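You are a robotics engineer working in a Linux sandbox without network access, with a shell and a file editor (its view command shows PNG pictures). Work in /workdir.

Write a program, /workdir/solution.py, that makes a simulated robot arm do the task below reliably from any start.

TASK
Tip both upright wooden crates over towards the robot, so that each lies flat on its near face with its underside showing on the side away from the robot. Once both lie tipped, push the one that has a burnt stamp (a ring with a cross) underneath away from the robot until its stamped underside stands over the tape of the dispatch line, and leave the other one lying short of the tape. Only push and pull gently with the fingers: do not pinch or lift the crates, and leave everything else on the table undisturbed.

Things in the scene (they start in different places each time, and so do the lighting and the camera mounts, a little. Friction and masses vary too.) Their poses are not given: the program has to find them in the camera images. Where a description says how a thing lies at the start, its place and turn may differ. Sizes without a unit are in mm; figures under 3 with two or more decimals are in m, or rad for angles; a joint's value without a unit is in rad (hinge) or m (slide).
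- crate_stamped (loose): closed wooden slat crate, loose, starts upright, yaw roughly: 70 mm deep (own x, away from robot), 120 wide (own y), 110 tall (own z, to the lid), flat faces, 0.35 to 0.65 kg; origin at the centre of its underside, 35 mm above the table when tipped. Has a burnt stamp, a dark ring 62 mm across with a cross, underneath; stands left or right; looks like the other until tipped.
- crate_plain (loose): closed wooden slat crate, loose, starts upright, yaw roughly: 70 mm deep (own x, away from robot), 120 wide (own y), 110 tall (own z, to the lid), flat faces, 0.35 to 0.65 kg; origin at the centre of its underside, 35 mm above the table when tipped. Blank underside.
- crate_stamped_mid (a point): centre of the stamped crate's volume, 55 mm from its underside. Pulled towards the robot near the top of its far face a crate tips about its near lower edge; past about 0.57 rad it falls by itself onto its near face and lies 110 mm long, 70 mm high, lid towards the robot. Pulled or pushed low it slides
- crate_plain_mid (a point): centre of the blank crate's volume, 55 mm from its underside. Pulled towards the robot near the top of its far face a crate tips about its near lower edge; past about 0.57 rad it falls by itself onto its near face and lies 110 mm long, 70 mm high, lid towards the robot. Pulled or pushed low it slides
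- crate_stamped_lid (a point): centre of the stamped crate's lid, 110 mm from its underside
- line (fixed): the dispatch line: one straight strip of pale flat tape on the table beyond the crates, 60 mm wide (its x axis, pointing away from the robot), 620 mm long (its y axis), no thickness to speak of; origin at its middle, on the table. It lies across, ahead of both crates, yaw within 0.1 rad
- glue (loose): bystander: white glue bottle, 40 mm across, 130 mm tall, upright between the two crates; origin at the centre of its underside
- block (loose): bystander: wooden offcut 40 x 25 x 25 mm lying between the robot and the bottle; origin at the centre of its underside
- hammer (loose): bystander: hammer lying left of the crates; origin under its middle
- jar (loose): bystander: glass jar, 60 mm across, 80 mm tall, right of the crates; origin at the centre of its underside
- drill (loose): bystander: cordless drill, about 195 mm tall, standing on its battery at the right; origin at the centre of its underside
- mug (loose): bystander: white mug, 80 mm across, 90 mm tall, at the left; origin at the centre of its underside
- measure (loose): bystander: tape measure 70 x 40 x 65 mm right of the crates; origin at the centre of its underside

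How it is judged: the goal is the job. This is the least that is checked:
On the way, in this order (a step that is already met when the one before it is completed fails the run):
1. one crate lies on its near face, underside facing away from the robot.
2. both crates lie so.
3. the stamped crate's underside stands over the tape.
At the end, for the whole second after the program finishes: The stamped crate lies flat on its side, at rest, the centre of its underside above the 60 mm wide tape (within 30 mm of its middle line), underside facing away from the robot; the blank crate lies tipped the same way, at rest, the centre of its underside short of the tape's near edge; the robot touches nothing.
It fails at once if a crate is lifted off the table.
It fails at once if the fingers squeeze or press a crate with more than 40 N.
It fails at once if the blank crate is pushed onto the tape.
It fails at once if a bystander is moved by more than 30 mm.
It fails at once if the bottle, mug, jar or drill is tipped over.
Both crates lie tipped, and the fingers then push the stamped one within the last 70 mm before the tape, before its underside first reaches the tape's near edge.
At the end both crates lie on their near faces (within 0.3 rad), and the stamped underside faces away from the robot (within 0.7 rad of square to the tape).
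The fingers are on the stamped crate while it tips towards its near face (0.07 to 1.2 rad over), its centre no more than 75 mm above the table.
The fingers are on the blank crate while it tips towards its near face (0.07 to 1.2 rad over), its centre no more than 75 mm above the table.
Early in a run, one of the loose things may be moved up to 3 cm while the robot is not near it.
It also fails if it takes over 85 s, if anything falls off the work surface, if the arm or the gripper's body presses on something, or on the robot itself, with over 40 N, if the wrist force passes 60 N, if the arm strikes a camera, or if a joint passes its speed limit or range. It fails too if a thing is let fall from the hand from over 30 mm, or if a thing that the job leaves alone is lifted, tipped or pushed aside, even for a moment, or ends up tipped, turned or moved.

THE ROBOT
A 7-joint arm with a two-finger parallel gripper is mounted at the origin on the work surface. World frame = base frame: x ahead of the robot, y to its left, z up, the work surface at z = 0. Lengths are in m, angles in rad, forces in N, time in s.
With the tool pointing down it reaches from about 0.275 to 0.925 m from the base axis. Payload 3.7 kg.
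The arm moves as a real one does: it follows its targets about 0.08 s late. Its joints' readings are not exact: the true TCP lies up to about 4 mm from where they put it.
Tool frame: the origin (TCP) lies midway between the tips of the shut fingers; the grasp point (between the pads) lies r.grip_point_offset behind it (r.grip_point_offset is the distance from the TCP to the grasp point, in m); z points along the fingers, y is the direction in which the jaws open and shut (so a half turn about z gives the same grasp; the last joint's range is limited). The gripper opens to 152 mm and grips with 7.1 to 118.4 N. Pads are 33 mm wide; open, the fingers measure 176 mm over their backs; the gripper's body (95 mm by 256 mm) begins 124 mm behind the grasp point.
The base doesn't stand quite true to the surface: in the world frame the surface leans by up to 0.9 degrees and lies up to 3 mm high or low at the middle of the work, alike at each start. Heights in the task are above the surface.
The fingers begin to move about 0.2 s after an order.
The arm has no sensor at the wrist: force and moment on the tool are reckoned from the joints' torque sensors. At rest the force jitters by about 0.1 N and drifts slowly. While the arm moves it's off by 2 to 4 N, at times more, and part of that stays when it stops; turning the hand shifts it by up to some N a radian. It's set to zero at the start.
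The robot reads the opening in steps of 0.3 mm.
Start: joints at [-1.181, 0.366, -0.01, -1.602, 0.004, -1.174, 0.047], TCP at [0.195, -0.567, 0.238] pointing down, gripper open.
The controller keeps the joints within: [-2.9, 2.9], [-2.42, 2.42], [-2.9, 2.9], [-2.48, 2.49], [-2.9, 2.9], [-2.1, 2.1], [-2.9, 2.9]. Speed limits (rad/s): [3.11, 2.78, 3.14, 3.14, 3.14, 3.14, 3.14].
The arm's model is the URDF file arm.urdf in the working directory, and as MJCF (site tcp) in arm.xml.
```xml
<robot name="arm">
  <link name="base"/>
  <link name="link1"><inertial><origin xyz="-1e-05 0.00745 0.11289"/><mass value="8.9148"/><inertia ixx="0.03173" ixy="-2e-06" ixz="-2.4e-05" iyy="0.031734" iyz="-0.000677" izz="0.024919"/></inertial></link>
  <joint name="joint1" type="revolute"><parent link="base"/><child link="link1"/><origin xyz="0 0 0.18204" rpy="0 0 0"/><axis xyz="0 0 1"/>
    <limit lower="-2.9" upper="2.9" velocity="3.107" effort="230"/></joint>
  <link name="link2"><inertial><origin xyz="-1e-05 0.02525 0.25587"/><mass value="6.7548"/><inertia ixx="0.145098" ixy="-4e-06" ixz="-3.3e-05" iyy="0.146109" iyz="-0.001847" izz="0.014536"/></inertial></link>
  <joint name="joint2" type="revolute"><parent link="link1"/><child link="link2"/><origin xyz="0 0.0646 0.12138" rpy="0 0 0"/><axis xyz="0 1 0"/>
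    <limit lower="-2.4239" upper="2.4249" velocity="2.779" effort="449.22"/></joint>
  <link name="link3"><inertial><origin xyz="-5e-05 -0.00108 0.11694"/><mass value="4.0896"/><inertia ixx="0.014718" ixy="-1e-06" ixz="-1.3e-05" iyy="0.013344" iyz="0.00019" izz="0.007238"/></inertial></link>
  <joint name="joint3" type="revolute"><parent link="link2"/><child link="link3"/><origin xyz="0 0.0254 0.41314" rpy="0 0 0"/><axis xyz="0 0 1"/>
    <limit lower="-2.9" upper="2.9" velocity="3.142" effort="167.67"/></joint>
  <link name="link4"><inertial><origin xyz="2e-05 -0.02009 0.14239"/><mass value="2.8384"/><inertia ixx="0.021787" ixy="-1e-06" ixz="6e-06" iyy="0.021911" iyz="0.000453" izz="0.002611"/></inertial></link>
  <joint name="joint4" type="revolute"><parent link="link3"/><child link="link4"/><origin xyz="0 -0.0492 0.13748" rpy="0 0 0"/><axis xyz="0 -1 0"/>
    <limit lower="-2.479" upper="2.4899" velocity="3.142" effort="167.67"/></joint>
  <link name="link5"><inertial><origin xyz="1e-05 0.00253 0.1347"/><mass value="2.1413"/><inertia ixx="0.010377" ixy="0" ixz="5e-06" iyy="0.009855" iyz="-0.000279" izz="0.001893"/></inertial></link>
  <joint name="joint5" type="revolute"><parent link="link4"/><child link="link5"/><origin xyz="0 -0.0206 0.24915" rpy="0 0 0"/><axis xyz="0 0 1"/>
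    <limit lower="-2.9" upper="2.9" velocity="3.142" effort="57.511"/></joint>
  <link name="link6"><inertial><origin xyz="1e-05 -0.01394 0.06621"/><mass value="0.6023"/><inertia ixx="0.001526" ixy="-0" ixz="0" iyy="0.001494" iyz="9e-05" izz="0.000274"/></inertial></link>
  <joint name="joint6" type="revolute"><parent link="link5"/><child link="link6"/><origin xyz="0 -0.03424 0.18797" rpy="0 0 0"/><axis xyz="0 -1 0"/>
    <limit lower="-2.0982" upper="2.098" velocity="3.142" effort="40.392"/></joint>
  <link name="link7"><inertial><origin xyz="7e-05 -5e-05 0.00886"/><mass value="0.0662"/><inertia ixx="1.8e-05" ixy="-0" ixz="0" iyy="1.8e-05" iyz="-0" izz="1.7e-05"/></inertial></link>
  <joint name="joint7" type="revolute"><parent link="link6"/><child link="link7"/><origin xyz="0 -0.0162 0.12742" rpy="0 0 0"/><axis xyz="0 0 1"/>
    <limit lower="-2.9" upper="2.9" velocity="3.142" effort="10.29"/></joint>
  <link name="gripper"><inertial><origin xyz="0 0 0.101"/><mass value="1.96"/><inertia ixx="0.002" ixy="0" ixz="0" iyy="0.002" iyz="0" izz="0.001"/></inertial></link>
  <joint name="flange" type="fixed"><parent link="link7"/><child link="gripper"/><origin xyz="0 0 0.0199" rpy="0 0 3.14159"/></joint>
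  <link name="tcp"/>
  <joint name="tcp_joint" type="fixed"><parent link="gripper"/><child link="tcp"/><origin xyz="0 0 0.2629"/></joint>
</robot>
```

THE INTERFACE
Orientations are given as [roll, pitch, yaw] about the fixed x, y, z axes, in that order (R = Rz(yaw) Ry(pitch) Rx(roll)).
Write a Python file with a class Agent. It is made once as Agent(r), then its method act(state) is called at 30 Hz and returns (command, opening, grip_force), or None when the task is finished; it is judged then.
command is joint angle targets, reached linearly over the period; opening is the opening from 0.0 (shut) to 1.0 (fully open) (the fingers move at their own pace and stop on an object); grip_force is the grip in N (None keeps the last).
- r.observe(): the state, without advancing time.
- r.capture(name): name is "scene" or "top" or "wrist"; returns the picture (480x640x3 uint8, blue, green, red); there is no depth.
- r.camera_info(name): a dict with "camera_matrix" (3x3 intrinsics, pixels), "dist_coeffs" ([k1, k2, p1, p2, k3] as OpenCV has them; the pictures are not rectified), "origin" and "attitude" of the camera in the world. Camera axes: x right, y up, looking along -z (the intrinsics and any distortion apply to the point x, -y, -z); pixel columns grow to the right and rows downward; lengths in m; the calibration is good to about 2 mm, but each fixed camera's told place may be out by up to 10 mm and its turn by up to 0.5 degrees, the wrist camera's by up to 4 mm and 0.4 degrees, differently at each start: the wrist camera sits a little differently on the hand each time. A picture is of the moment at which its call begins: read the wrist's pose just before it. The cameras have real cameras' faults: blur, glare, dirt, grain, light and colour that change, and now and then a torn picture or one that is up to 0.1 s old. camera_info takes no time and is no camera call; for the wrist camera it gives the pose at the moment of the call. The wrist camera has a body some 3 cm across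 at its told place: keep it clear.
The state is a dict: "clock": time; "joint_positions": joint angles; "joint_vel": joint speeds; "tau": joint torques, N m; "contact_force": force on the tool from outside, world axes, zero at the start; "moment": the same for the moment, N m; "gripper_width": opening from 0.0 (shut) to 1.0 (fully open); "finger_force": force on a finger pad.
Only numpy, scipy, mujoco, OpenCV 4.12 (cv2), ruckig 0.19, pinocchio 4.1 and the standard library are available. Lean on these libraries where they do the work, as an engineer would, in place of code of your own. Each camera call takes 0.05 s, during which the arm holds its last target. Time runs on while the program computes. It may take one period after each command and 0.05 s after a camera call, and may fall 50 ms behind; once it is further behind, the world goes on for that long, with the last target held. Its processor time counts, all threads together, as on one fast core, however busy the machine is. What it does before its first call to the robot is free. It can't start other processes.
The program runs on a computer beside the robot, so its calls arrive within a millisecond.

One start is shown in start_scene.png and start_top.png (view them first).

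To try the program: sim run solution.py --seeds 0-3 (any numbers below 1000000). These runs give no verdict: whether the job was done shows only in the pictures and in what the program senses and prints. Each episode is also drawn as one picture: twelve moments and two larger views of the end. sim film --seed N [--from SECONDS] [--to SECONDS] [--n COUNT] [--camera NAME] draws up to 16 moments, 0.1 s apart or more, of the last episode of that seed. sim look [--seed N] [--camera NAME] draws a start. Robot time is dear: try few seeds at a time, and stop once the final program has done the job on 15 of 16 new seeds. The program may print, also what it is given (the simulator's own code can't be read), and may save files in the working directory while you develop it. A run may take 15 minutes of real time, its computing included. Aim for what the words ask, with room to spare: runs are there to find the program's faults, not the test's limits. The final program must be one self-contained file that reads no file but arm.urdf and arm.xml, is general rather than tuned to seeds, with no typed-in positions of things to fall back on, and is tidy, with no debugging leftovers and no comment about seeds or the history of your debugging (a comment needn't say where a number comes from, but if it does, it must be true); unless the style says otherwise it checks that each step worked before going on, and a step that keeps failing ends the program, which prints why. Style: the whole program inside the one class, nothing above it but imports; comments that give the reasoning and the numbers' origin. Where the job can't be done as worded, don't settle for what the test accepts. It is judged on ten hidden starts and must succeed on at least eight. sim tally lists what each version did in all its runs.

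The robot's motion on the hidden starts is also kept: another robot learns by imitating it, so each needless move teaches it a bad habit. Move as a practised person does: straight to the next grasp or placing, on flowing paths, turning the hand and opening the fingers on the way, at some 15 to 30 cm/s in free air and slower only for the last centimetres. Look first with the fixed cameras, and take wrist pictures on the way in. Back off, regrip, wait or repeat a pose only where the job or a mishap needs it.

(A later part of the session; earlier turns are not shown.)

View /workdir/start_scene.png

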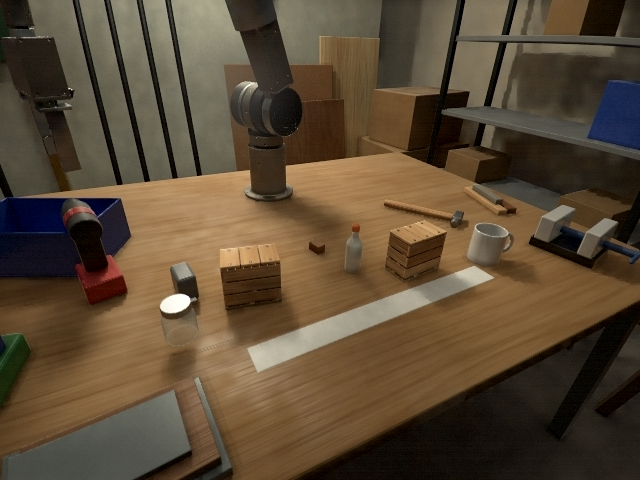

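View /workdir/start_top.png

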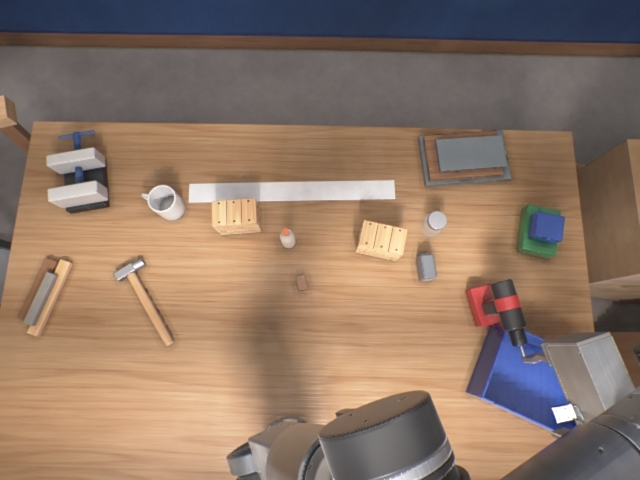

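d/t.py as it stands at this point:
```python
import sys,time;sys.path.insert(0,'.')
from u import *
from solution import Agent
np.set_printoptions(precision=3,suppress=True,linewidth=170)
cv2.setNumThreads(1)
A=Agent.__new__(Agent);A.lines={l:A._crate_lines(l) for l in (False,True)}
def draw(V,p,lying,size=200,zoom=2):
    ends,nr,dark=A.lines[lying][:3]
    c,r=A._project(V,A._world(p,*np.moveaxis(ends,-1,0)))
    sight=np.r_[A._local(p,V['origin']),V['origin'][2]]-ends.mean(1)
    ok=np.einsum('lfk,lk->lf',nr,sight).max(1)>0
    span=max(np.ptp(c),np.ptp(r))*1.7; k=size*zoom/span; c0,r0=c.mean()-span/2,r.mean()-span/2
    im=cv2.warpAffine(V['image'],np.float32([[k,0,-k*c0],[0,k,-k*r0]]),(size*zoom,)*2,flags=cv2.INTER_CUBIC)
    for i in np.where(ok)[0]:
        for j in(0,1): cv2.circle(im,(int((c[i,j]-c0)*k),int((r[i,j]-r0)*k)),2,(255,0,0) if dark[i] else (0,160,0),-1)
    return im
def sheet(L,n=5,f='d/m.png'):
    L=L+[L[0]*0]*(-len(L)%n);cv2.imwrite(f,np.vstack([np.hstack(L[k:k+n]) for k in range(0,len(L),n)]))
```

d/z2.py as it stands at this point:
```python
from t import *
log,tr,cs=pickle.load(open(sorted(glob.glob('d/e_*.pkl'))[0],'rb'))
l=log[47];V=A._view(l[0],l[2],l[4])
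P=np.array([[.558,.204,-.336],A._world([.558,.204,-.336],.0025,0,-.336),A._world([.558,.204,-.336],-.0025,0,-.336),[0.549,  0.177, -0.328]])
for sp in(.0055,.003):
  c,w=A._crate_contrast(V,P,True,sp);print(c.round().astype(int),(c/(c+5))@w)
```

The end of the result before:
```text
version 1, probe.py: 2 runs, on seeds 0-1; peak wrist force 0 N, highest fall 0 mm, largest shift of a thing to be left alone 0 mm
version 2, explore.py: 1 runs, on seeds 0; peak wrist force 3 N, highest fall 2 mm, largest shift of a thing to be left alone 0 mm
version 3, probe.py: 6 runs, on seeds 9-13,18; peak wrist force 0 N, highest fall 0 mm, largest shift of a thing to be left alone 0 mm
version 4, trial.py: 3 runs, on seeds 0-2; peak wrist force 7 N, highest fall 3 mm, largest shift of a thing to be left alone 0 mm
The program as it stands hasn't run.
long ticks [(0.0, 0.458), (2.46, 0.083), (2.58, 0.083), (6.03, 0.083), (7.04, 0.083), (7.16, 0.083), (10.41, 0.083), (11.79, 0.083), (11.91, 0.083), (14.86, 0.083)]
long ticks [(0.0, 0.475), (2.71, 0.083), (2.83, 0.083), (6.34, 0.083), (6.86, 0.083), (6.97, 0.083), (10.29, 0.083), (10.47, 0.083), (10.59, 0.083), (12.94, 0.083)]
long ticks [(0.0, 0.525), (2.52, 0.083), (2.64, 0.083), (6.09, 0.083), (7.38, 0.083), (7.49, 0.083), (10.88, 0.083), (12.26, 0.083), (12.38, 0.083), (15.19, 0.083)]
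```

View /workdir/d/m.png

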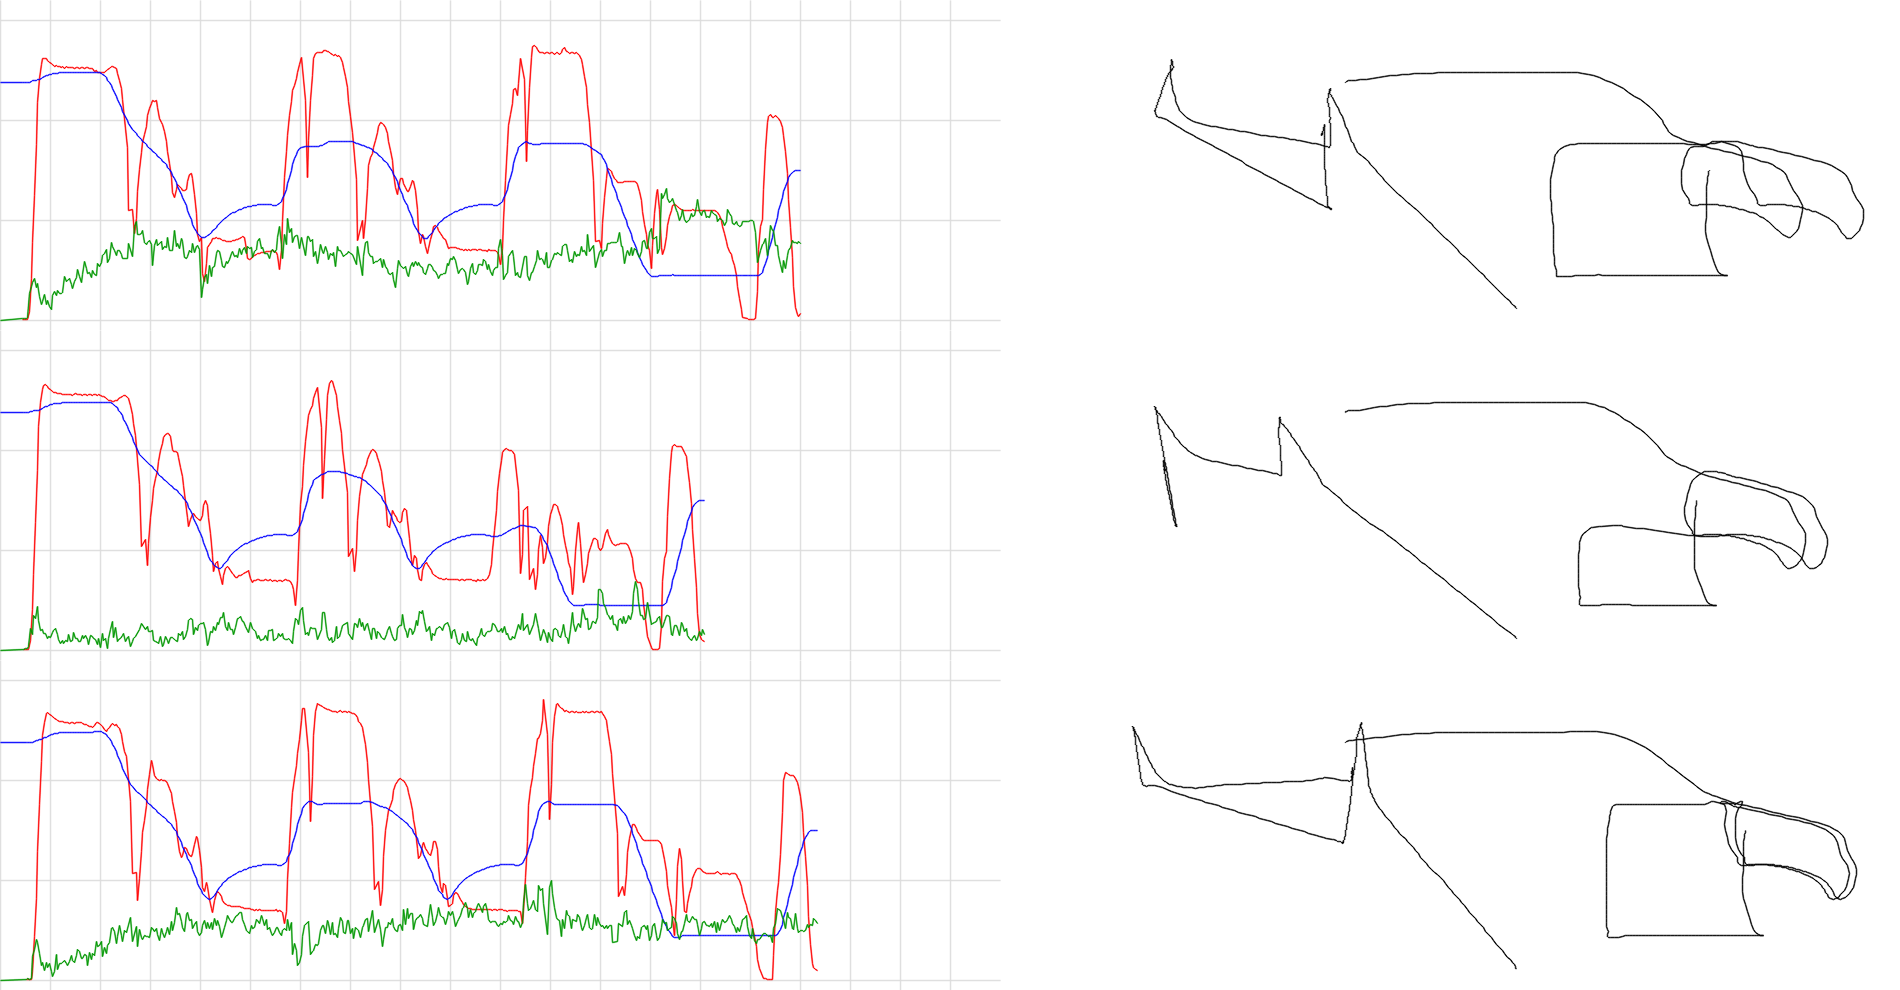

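```bash
cd /workdir; sim film --seed 0 --from 2.4 --to 3.9 --n 16 --camera scene; cat > d/z2.py <<'E'
from t import *
log,tr=pickle.load(open(sorted(glob.glob('d/t_*.pkl'))[0],'rb'))
for s,h,l in tr[55:105:3]: print(round(s['clock'],2),h,np.linalg.norm(h[:3]-[.577,-.18,0]).round(3))
E
python3 d/z2.py
```

```text
picture: /workdir/pics/part_0_0.png
2.26 [ 0.473 -0.283  0.231 -0.205] 0.274
2.36 [ 0.49  -0.269  0.22  -0.149] 0.253
2.46 [ 0.505 -0.255  0.208 -0.102] 0.233
2.66 [ 0.518 -0.239  0.19  -0.057] 0.208
2.76 [ 0.524 -0.234  0.184 -0.042] 0.199
2.86 [ 0.538 -0.227  0.179 -0.023] 0.189
2.96 [ 0.555 -0.22   0.174 -0.013] 0.179
3.06 [ 0.575 -0.212  0.169 -0.003] 0.172
3.16 [ 0.594 -0.204  0.164  0.006] 0.167
3.26 [ 0.612 -0.196  0.159  0.015] 0.163
3.36 [ 0.627 -0.189  0.153  0.023] 0.161
3.46 [ 0.636 -0.183  0.145  0.029] 0.156
3.56 [ 0.642 -0.179  0.133  0.032] 0.148
3.66 [ 0.649 -0.179  0.122  0.033] 0.142
3.76 [ 0.652 -0.179  0.11   0.032] 0.133
3.86 [ 0.649 -0.178  0.096  0.032] 0.12
3.96 [ 0.645 -0.177  0.086  0.032] 0.11
```

View /workdir/pics/part_0_0.png

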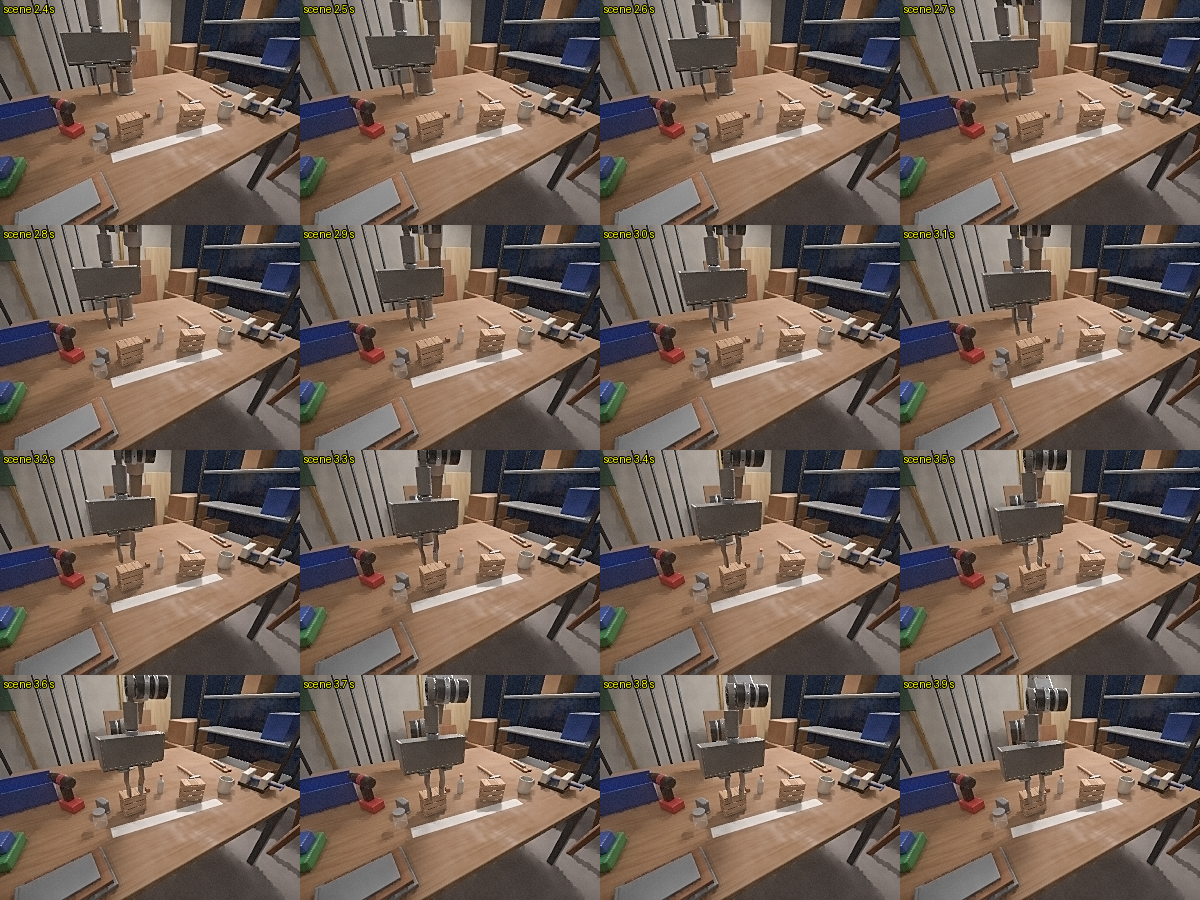

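```bash
cd /workdir; python3 -c "
import cv2,numpy as np
I=cv2.imread('pics/part_0_0.png').astype('f4')
T=[I[r*225:(r+1)*225,c*300:(c+1)*300] for r in range(4) for c in range(4)]
for k in range(1,16): print(round(2.4+k/10,1),np.abs(T[k]-T[k-1])[128:145,110:150].mean().round(1))"
```

```text
2.5 0.4
2.6 0.6
2.7 0.4
2.8 0.4
2.9 1.1
3.0 0.6
3.1 1.2
3.2 1.1
3.3 14.6
3.4 0.9
3.5 0.6
3.6 0.5
3.7 0.4
3.8 0.9
3.9 1.0
```

```bash
cd /workdir; mkdir -p d/L; for s in $(seq 100 219); do f=$(sim look --seed $s --camera top | awk '{print $2}'); mv $f d/L/$s.png; done
cat > d/z3.py <<'E'
from t import *
from types import SimpleNamespace as NS
o=pickle.load(open(sorted(glob.glob('d/p_*.pkl'))[0],'rb'));ci=dict(o['top'][0]);ci['origin']=np.array([.32,-.05,1.21]);ci['attitude']=np.array([.2,0,-1.571])
def dist(p,b,hu):
    u,v=A._local(p,b);return np.hypot(max(abs(u)-hu,0),max(abs(v)-.06,0))-.02
R=[];L=[]
for f in sorted(glob.glob('d/L/*.png')):
    im=cv2.imread(f);V=A._view('top',ci,im);tp,ts=A._find_tape(V,(.65,0,0),(.28,.25,.25))
    C=[A._find_crate(V,A._world(tp,-.14,s*.17,tp[2]),False,(.11,.14,.48)) for s in(-1,1)]
    if min(c[1] for c in C)<.7: print(f,'low',ts,[c[1] for c in C]);L.append(im[130:350,100:580]);continue
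    ys=np.arange(C[0][0][1]+.07,C[1][0][1]-.07,.002);xs=np.arange(tp[0]-.28,tp[0],.002)
    P=np.stack(np.broadcast_arrays(xs[:,None],ys[None],.128),-1);x=cv2.GaussianBlur(cv2.remap(im,*A._project(V,P),1).astype('f4'),(0,0),2)
    g=x[...,2]-x[...,1]+.5*np.roll(x[...,0],8,0);i,j=np.unravel_index(g[8:].argmax(),g[8:].shape);b=(xs[i+8],ys[j])
    for p,_ in C:
        ly=A._world(p,-.09,0,p[2]);legs=A._push_legs(NS(pose=ly,tape=np.array(tp)))
        sq=min(dist(A._world(l[0][[0,1,3]],.0715,0,l[0][3]),b,.055) for l in legs)
        run=-A._local(tp,ly)[0]-.055
        st=min(dist(A._world(ly,s,0,p[2]),b,.055) for s in np.linspace(0,run,20))
        R.append((int(f[4:7]),dist(p,b,.035),dist(ly,b,.055),sq,st,p[2]-tp[2],*A._local(tp,p)))
R=np.array(R);print(len(R));print(R[np.argsort(R[:,3])[:15]]);print(np.percentile(R[:,1:],[0,2,10,50,90,98,100],axis=0))
if L: sheet(L,3)
E
python3 d/z3.py
```

```text
d/L/113.png low 0.6536930203437805 [0.5352815885680385, 0.7850238218903542]
d/L/157.png low 0.6271392703056335 [0.6473763665999273, 0.9356545597314835]
236
[[206.      0.005   0.056  -0.018   0.005   0.267  -0.067   0.124]
 [186.      0.107   0.177  -0.012  -0.009  -0.016  -0.175  -0.097]
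 [175.      0.021   0.089  -0.01   -0.005  -0.053  -0.092  -0.194]
 [152.      0.095   0.16   -0.009   0.034  -0.331  -0.18   -0.154]
 [110.      0.05    0.12   -0.008  -0.011   0.027  -0.112  -0.16 ]
 [168.      0.067   0.137  -0.008  -0.015  -0.053  -0.122   0.132]
 [105.      0.019   0.088  -0.007  -0.009   0.027  -0.079  -0.202]
 [122.      0.013   0.082  -0.004  -0.014   0.107  -0.07   -0.124]
 [205.      0.115   0.185  -0.004  -0.02   -0.107  -0.175   0.142]
 [160.      0.097   0.167  -0.001  -0.016   0.203  -0.149  -0.19 ]
 [147.      0.066   0.136  -0.001  -0.006   0.293  -0.111  -0.097]
 [103.      0.11    0.179   0.      0.      0.     -0.173  -0.104]
 [140.      0.046   0.116   0.     -0.011   0.24   -0.095  -0.179]
 [167.      0.047   0.117   0.001  -0.008   0.197  -0.091  -0.164]
 [126.      0.022   0.088   0.002   0.004   0.011  -0.078   0.113]]
[[ 0.005  0.012 -0.018 -0.02  -0.373 -0.219 -0.273]
 [ 0.022  0.04  -0.008 -0.012 -0.312 -0.206 -0.244]
 [ 0.045  0.071  0.012  0.004 -0.171 -0.181 -0.197]
 [ 0.107  0.142  0.083  0.086  0.027 -0.125 -0.008]
 [ 0.187  0.223  0.169  0.172  0.213 -0.072  0.216]
 [ 0.239  0.277  0.233  0.228  0.306 -0.053  0.251]
 [ 0.316  0.333  0.291  0.313  0.416 -0.033  0.306]]
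```

```bash
cd /workdir; python3 - <<'E'
s=open('d/z3.py').read()
s=s.replace("g=x[...,2]-x[...,1]+.5*np.roll(x[...,0],8,0);","q=np.log(x[...,2]+5)-np.log(x[...,1]+5);g=cv2.GaussianBlur(q,(0,0),1)-cv2.GaussianBlur(q,(0,0),9);w=cv2.GaussianBlur(np.log(x[...,0]+5),(0,0),1.5);w=w-np.maximum(np.roll(w,14,1),np.roll(w,-14,1));g=np.minimum(3*g,np.roll(w,-10,0));")
s=s.replace("    for p,_ in C:","    c,r=A._project(V,np.array([[*b,.128]]));cv2.circle(im,(int(c[0]),int(r[0])),9,(255,0,0));IM[int(f[4:7])]=cv2.resize(im[150:310,170:470],None,fx=1.5,fy=1.5)\n    for p,_ in C:").replace("R=[];","IM={};R=[];")
s=s.replace("if L: sheet(L,3)","sheet([IM[int(k)] for k in R[np.argsort(R[:,3])[:16],0]],4)")
open('d/z3.py','w').write(s)
E
python3 d/z3.py
```

View /workdir/d/m.png

```text
d/L/113.png low 0.6536930203437805 [0.5352815885680385, 0.7850238218903542]
d/L/157.png low 0.6271392703056335 [0.6473763665999273, 0.9356545597314835]
236
[[148.     -0.002  -0.02   -0.02   -0.02    0.229  -0.168   0.224]
 [178.      0.     -0.02   -0.02   -0.02    0.187  -0.159   0.26 ]
 [199.      0.012  -0.02   -0.02   -0.02    0.32   -0.1     0.205]
 [189.      0.005  -0.018  -0.018  -0.018   0.091  -0.149   0.218]
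 [125.     -0.009  -0.002  -0.011  -0.009   0.091  -0.143   0.222]
 [100.      0.008   0.073  -0.006  -0.002  -0.064  -0.153  -0.177]
 [149.     -0.003  -0.003  -0.003  -0.003  -0.144  -0.123   0.18 ]
 [205.     -0.006   0.039  -0.002  -0.006   0.133  -0.107  -0.151]
 [127.      0.011   0.077  -0.002  -0.001   0.011  -0.146   0.194]
 [135.     -0.004   0.031  -0.001  -0.004  -0.107  -0.096   0.143]
 [108.      0.143   0.213  -0.001  -0.008  -0.043  -0.205   0.112]
 [175.      0.029   0.094  -0.      0.005  -0.053  -0.092  -0.194]
 [122.      0.016   0.085  -0.     -0.011   0.107  -0.07   -0.124]
 [129.      0.083   0.002   0.002   0.002   0.24   -0.11    0.142]
 [173.      0.006   0.009   0.002   0.006   0.224  -0.082   0.176]]
[[-0.009 -0.02  -0.02  -0.02  -0.373 -0.219 -0.273]
 [-0.    -0.003 -0.007 -0.017 -0.312 -0.206 -0.244]
 [ 0.013  0.034  0.007  0.004 -0.171 -0.181 -0.197]
 [ 0.103  0.13   0.082  0.081  0.027 -0.125 -0.008]
 [ 0.201  0.215  0.186  0.191  0.213 -0.072  0.216]
 [ 0.269  0.28   0.249  0.256  0.306 -0.053  0.251]
 [ 0.326  0.345  0.297  0.32   0.416 -0.033  0.306]]
```

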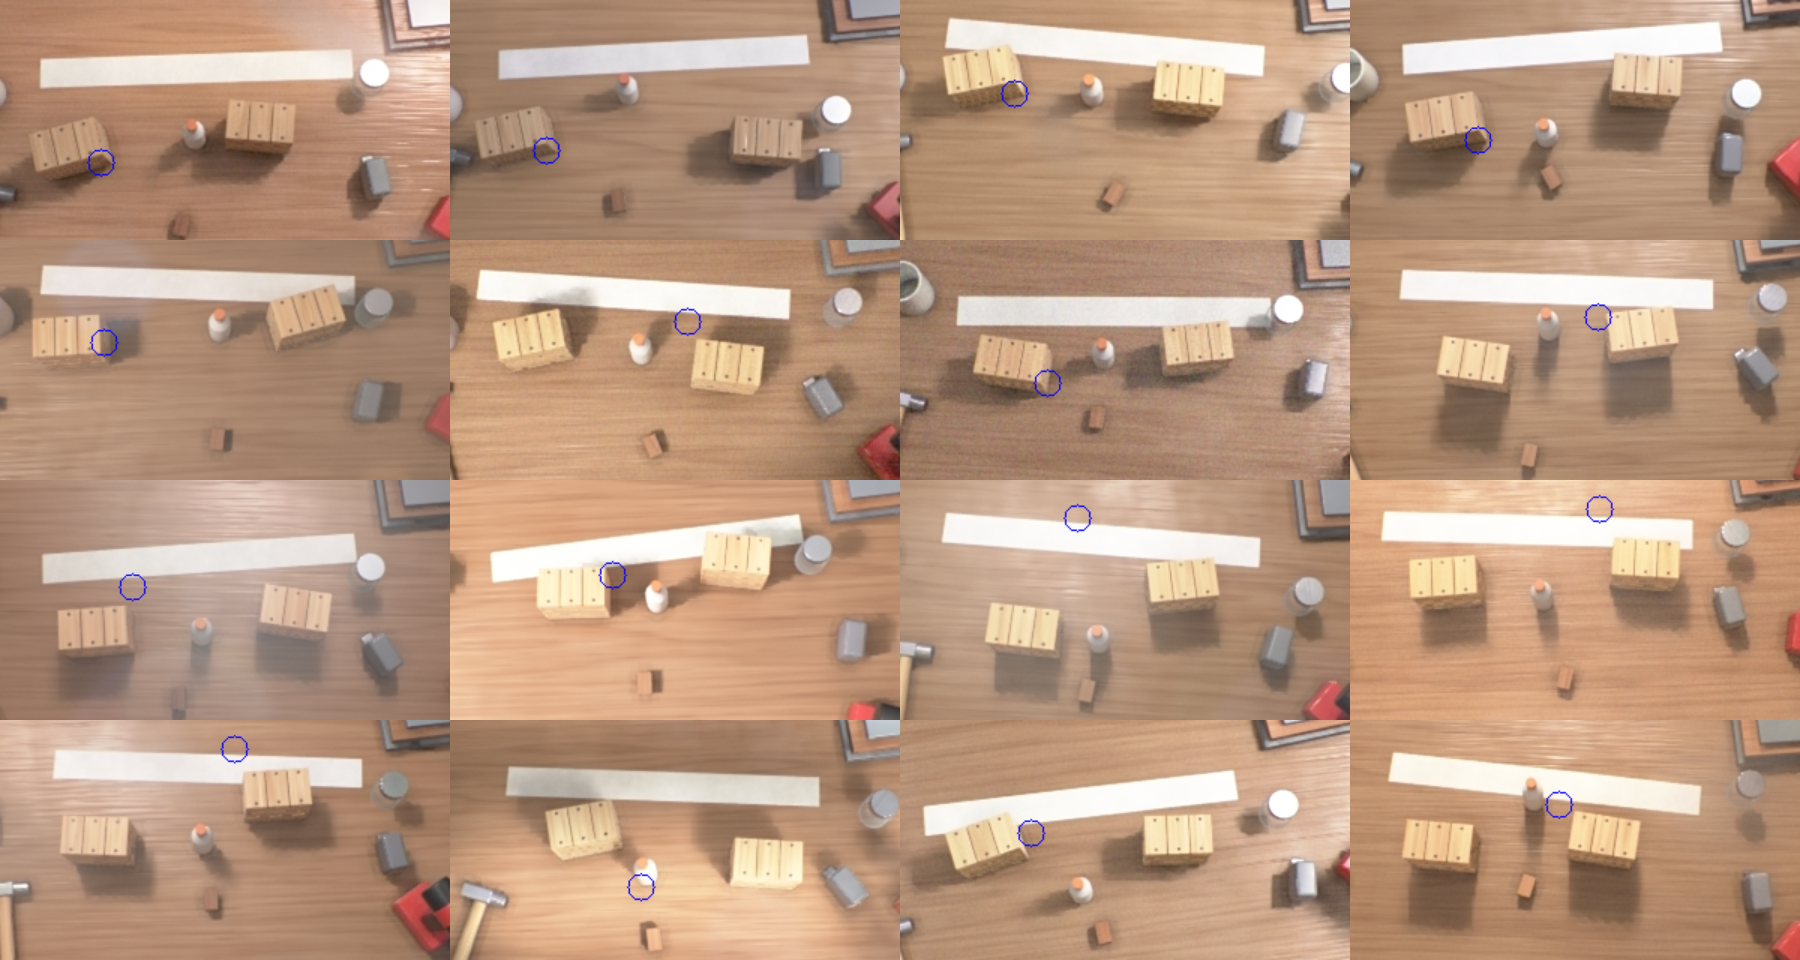

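```bash
cd /workdir; sed -i 's/np.roll(w,-10,0)/np.roll(w,10,0)/; s/sheet(\[IM\[int(k)\] for k in R\[np.argsort(R\[:,3\])\[:16\],0\]\],4)/E=R[np.argsort(-abs(R[:,7]))[:8]];print(E);sheet([IM[int(k)] for k in [*R[np.argsort(R[:,3])[:12],0],*E[:,0]]],4)/; s/im\[150:310,170:470\],None,fx=1.5,fy=1.5/im[150:320,120:480],None,fx=1.35,fy=1.35/' d/z3.py; python3 d/z3.py
```

View /workdir/d/m.png

```text
d/L/113.png low 0.6536930203437805 [0.5352815885680385, 0.7850238218903542]
d/L/157.png low 0.6271392703056335 [0.6473763665999273, 0.9356545597314835]
236
[[118.      0.03   -0.012  -0.012  -0.012   0.08   -0.116   0.073]
 [129.      0.044   0.011   0.011   0.011   0.24   -0.11    0.142]
 [138.      0.088   0.156   0.012   0.011  -0.011  -0.203   0.165]
 [177.      0.098   0.165   0.016   0.022  -0.043  -0.156  -0.102]
 [137.      0.068   0.135   0.017   0.014  -0.037  -0.197   0.16 ]
 [215.      0.073   0.024   0.024   0.024  -0.16   -0.12   -0.108]
 [198.      0.047   0.102   0.025   0.034  -0.144  -0.193  -0.12 ]
 [170.      0.036   0.027   0.026   0.027   0.16   -0.112  -0.125]
 [133.      0.029   0.036   0.028   0.029   0.053  -0.157   0.136]
 [141.      0.029   0.03    0.029   0.029   0.027  -0.112  -0.167]
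 [162.      0.027   0.09    0.031   0.01   -0.336  -0.11    0.145]
 [148.      0.032   0.034   0.031   0.032  -0.107  -0.137  -0.117]
 [171.      0.041   0.033   0.031   0.033   0.171  -0.087  -0.14 ]
 [111.      0.038   0.032   0.032   0.032   0.016  -0.095   0.112]
 [117.      0.059   0.119   0.032   0.034  -0.016  -0.195  -0.1  ]]
[[ 0.027 -0.012 -0.012 -0.012 -0.373 -0.219 -0.273]
 [ 0.033  0.031  0.022  0.02  -0.312 -0.206 -0.244]
 [ 0.042  0.053  0.038  0.037 -0.171 -0.181 -0.197]
 [ 0.092  0.103  0.086  0.085  0.027 -0.125 -0.008]
 [ 0.151  0.163  0.145  0.145  0.213 -0.072  0.216]
 [ 0.184  0.195  0.176  0.18   0.306 -0.053  0.251]
 [ 0.203  0.233  0.198  0.203  0.416 -0.033  0.306]]
[[207.      0.142   0.139   0.13    0.139   0.053  -0.07    0.306]
 [213.      0.152   0.14    0.14    0.14   -0.08   -0.078   0.278]
 [217.      0.171   0.175   0.17    0.171   0.064  -0.137  -0.273]
 [190.      0.101   0.125   0.105   0.101  -0.283  -0.054   0.267]
 [208.      0.16    0.159   0.158   0.159   0.149  -0.121  -0.263]
 [143.      0.129   0.133   0.119   0.129  -0.293  -0.143  -0.261]
 [178.      0.143   0.159   0.133   0.143   0.187  -0.159   0.26 ]
 [126.      0.123   0.123   0.118   0.123  -0.277  -0.099  -0.254]]
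```

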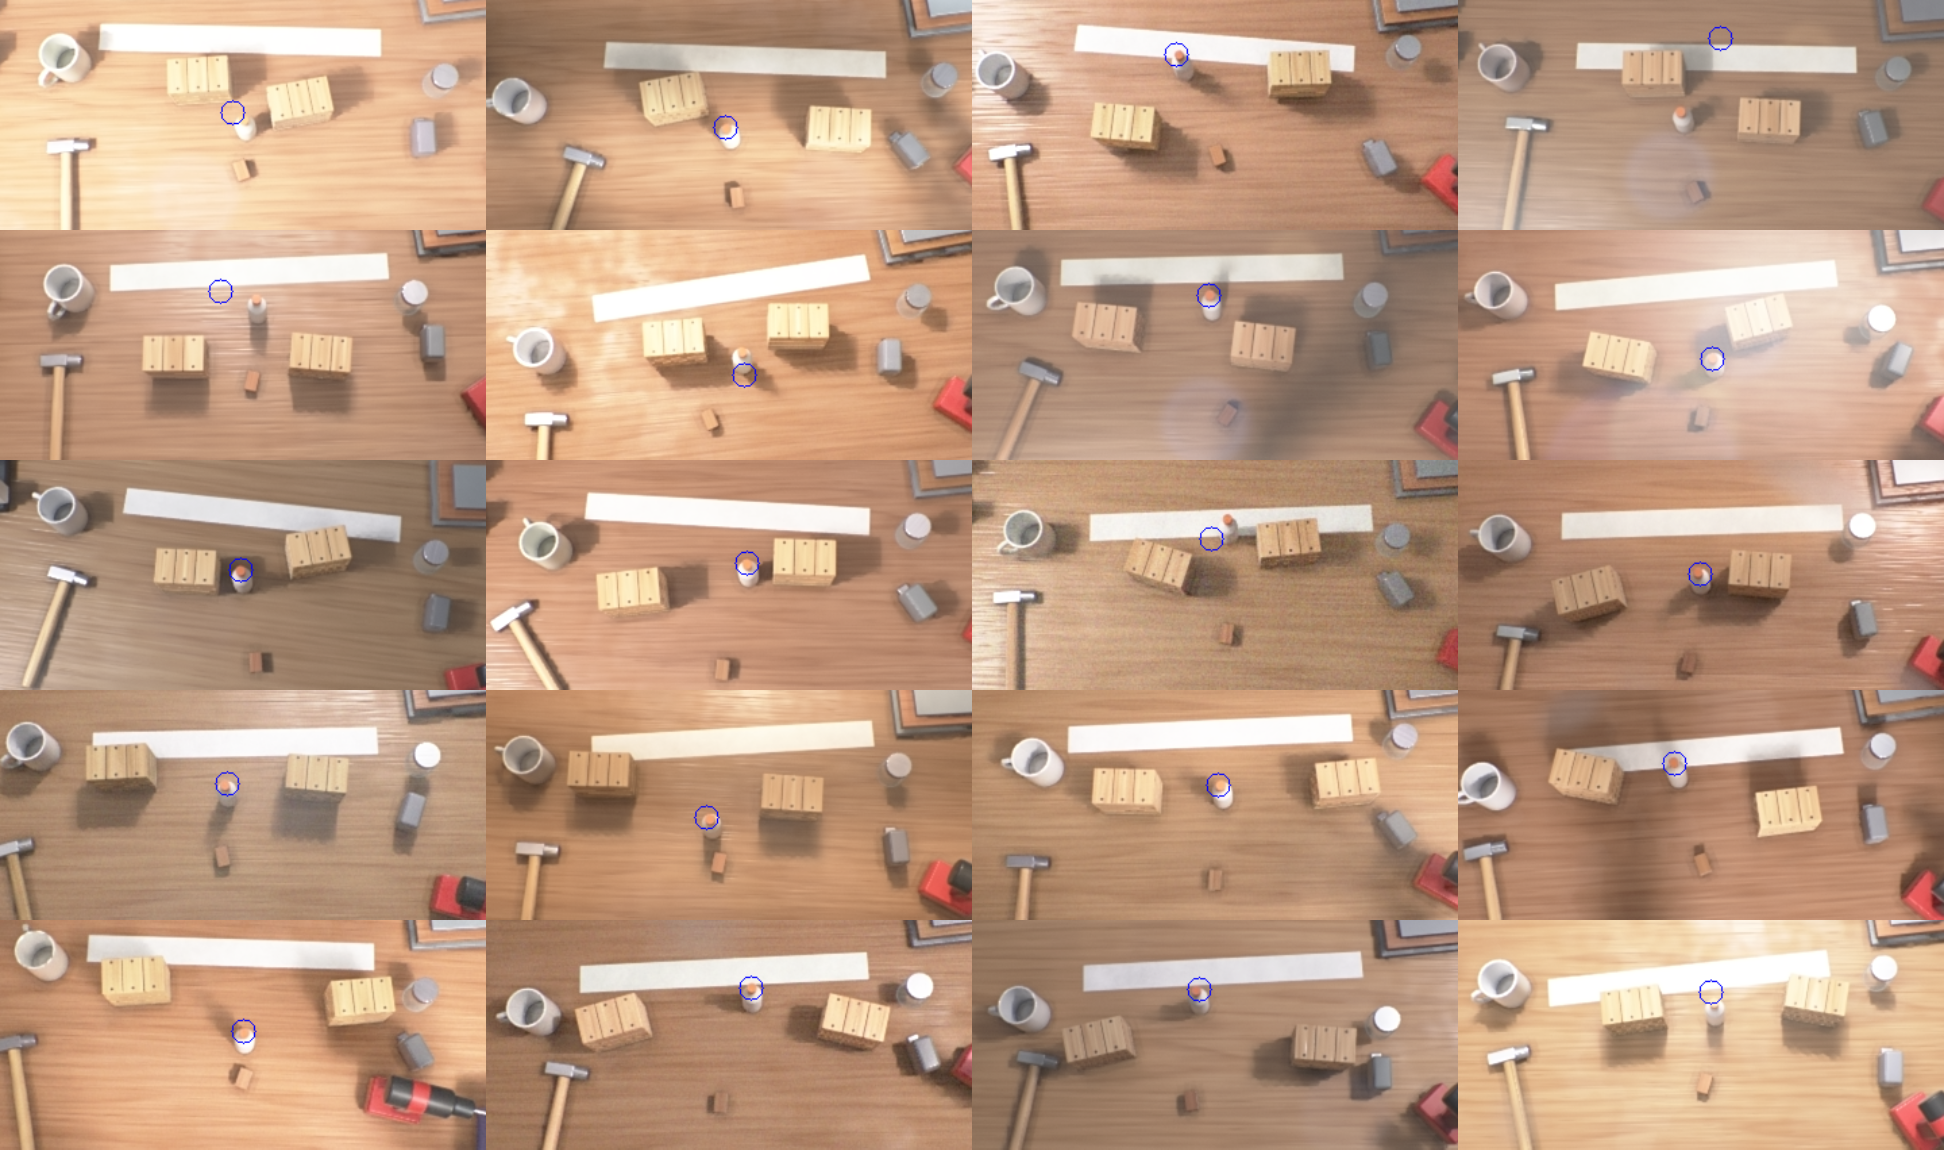

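```bash
cd /workdir; cat > d/z4.py <<'E'
from t import *
o=pickle.load(open(sorted(glob.glob('d/p_*.pkl'))[0],'rb'));ci=dict(o['top'][0]);ci['origin']=np.array([.32,-.05,1.21]);ci['attitude']=np.array([.2,0,-1.571])
R=[];IM={}
for f in sorted(glob.glob('d/L/*.png')):
    im=cv2.imread(f);V=A._view('top',ci,im);tp,ts=A._find_tape(V,(.65,0,0),(.28,.25,.25))
    p,s=A._find_crate(V,A._world(tp,-.14,-.17,tp[2]),False,(.11,.14,.48))
    x=cv2.GaussianBlur(im.astype('f4'),(0,0),1)+5;red=(x[...,2]/x[...,1]>1.6)&(x[...,1]/x[...,0]<1.15)
    u,v=np.meshgrid(np.arange(-.4,.1,.003),np.arange(-.45,0,.003))
    m=cv2.morphologyEx(cv2.remap(red.astype('u1'),*A._project(V,A._world(p,u,v,.04)),0),cv2.MORPH_OPEN,np.ones((4,4)))>0
    if not m.any(): print(f,'none');continue
    d=np.hypot(np.maximum(abs(u[m]+.18)-.05,0),v[m]);k=d.argmin();R.append((int(f[4:7]),d[k],u[m][k],v[m][k],*p))
    IM[int(f[4:7])]=cv2.resize(im[150:390,300:620],None,fx=1.5,fy=1.5)
R=np.array(R);R=R[np.argsort(R[:,1])];print(R[:24]);sheet([IM[int(k)] for k in R[:16,0]],4)
E
python3 d/z4.py
```

View /workdir/d/m.png

```text
[[208.      0.003  -0.223  -0.003   0.64   -0.236   0.099]
 [113.      0.07   -0.061  -0.012   0.436  -0.477  -0.05 ]
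 [128.      0.117  -0.274  -0.108   0.592  -0.206  -0.041]
 [132.      0.122  -0.25   -0.12    0.618  -0.225   0.152]
 [217.      0.126  -0.217  -0.126   0.618  -0.259   0.102]
 [125.      0.157  -0.247  -0.156   0.667  -0.2     0.284]
 [191.      0.167  -0.253  -0.165   0.585  -0.207   0.171]
 [154.      0.171  -0.205  -0.171   0.623  -0.186   0.164]
 [166.      0.174  -0.208  -0.174   0.585  -0.178   0.085]
 [134.      0.175  -0.115  -0.174   0.615  -0.227  -0.161]
 [160.      0.177  -0.229  -0.177   0.597  -0.198   0.19 ]
 [158.      0.183  -0.157  -0.183   0.562  -0.196   0.041]
 [130.      0.186  -0.151  -0.186   0.549  -0.14    0.108]
 [126.      0.189  -0.193  -0.189   0.643  -0.229  -0.165]
 [101.      0.198  -0.229  -0.198   0.671  -0.261  -0.094]
 [178.      0.2    -0.1    -0.198   0.545  -0.214  -0.083]
 [122.      0.201  -0.223  -0.201   0.671  -0.146   0.069]
 [108.      0.201  -0.235  -0.201   0.615  -0.155   0.096]
 [121.      0.206  -0.1    -0.204   0.526  -0.228  -0.153]
 [151.      0.207  -0.172  -0.207   0.544  -0.175   0.187]
 [190.      0.21   -0.211  -0.21    0.561  -0.17    0.13 ]
 [133.      0.212  -0.286  -0.204   0.622  -0.149   0.177]
 [111.      0.213  -0.211  -0.213   0.599  -0.146   0.221]
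 [195.      0.215  -0.259  -0.213   0.638  -0.19    0.062]]
```

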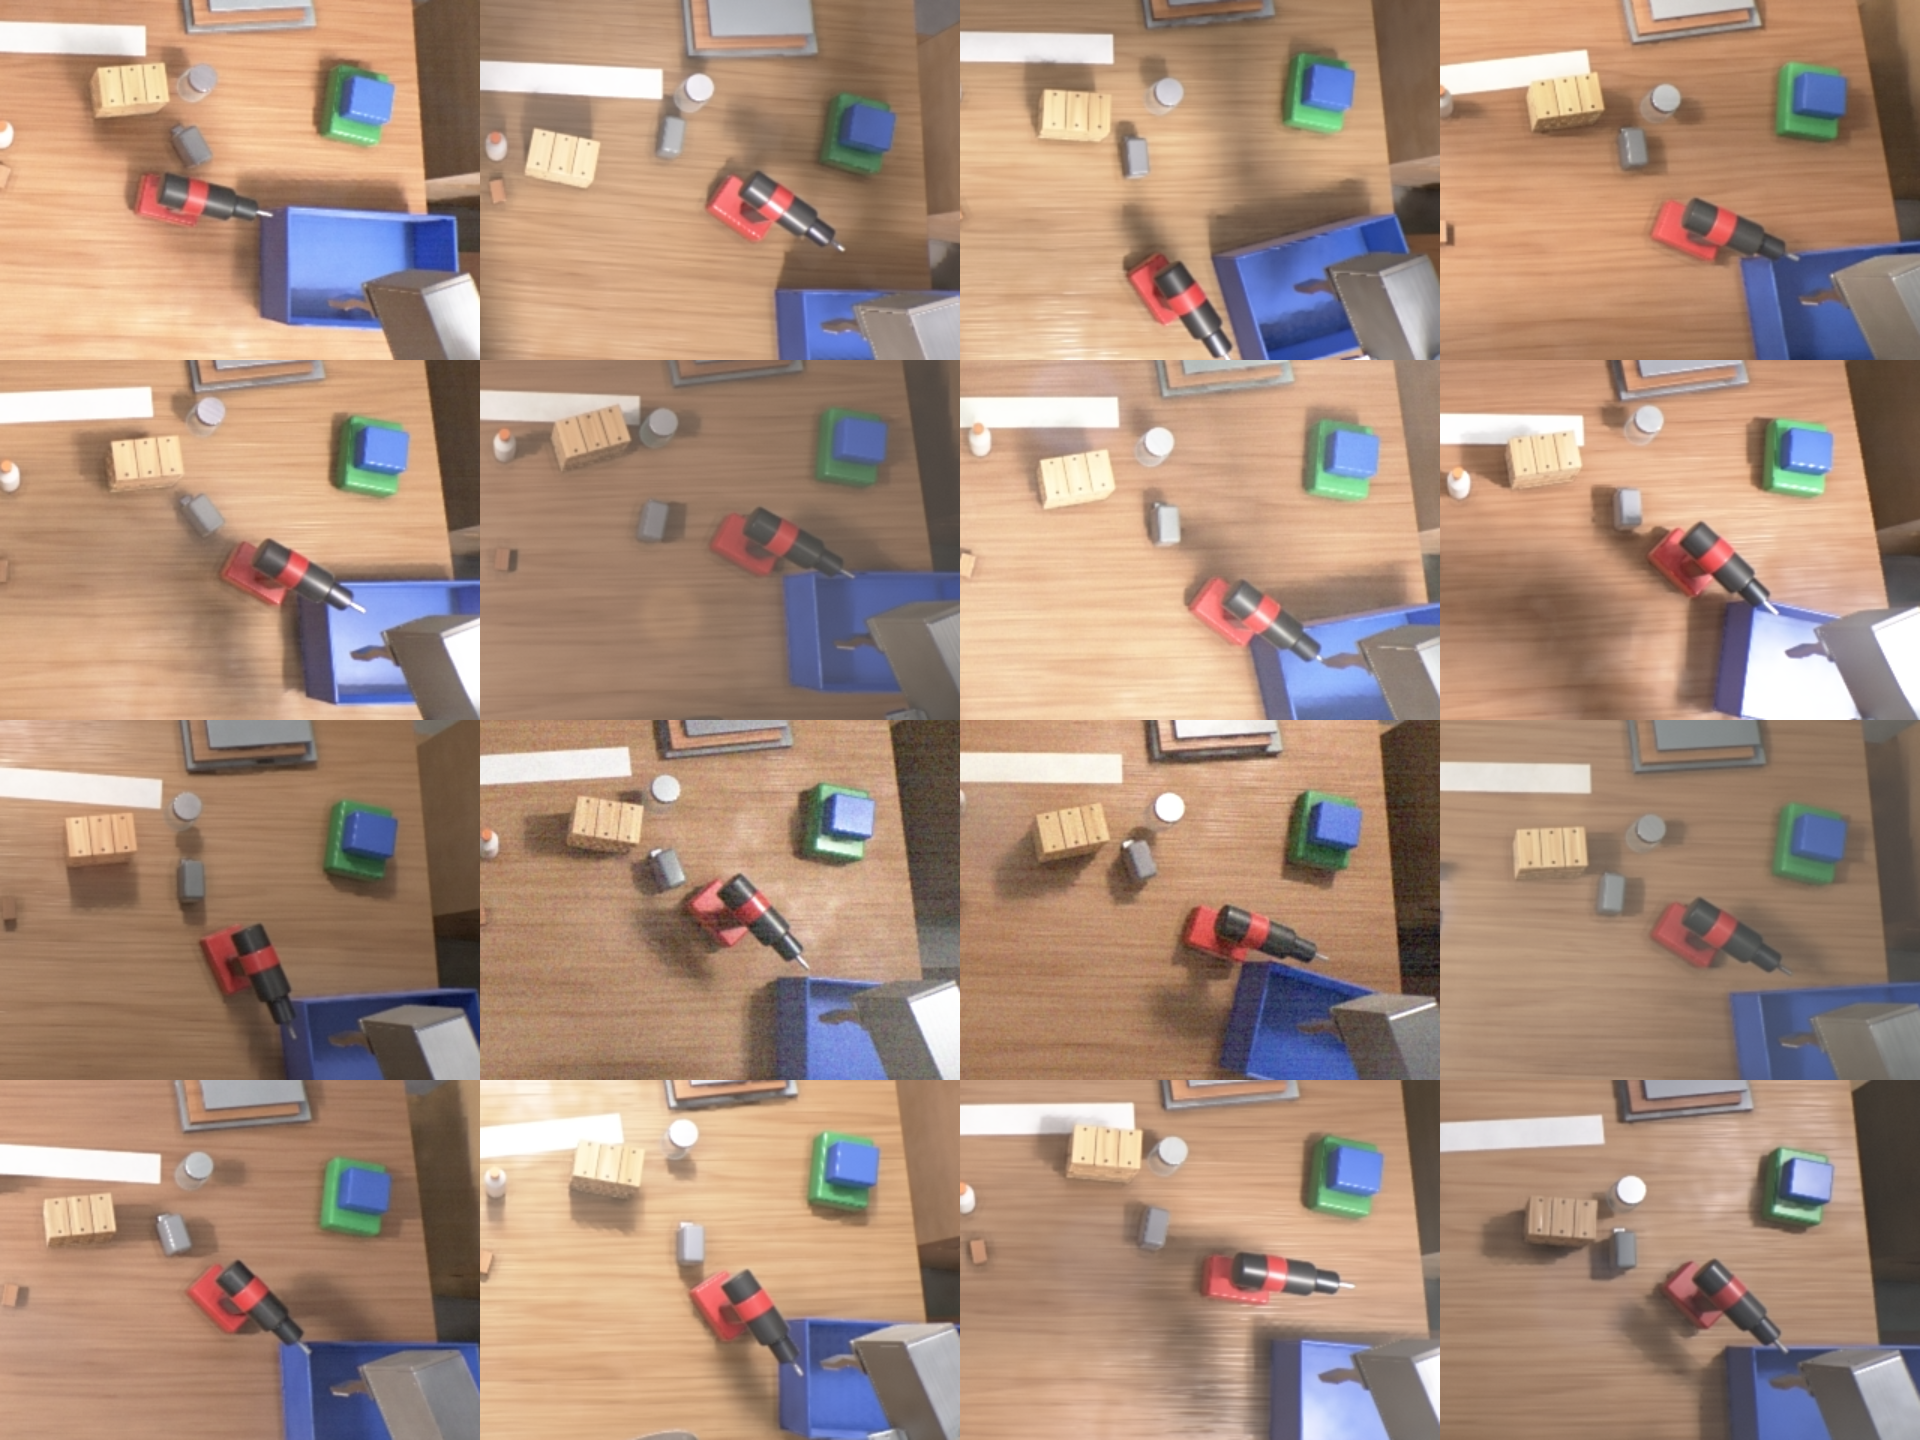

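```bash
cd /workdir; cat > d/z5.py <<'E'
from t import *
o=pickle.load(open(sorted(glob.glob('d/p_*.pkl'))[0],'rb'));ci=dict(o['top'][0]);ci['origin']=np.array([.32,-.05,1.21]);ci['attitude']=np.array([.2,0,-1.571])
L=[];R=[]
for f in sorted(glob.glob('d/L/*.png')):
    im=cv2.imread(f);V=A._view('top',ci,im);tp,ts=A._find_tape(V,(.6,0,0),(.33,.25,.25))
    c,r=A._project(V,A._world(tp,np.array([-1,-1,1,1])*.03,np.array([-1,1,1,-1])*.31,0));im=im.copy();cv2.polylines(im,[np.c_[c,r].astype('i4')],True,(255,0,0))
    R.append((int(f[4:7]),ts,*tp));L.append(im[100:340,80:560])
R=np.array(R);k=np.argsort(R[:,1])[:6].tolist()+np.argsort(-abs(R[:,3]))[:4].tolist()+[13,57];print(R[k]);sheet([L[i] for i in k],4)
E
python3 d/z5.py
```

View /workdir/d/m.png

```text
[[116.      0.302   0.722   0.017   0.113]
 [150.      0.396   0.703   0.022  -0.05 ]
 [105.      0.436   0.735   0.01   -0.037]
 [182.      0.452   0.681   0.007   0.05 ]
 [169.      0.47    0.708   0.007   0.038]
 [126.      0.497   0.715   0.028   0.113]
 [113.      0.654   0.681  -0.181  -0.05 ]
 [155.      0.643   0.679   0.083   0.1  ]
 [157.      0.63    0.686   0.058   0.075]
 [207.      0.581   0.727  -0.055   0.013]
 [113.      0.654   0.681  -0.181  -0.05 ]
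 [157.      0.63    0.686   0.058   0.075]]
```

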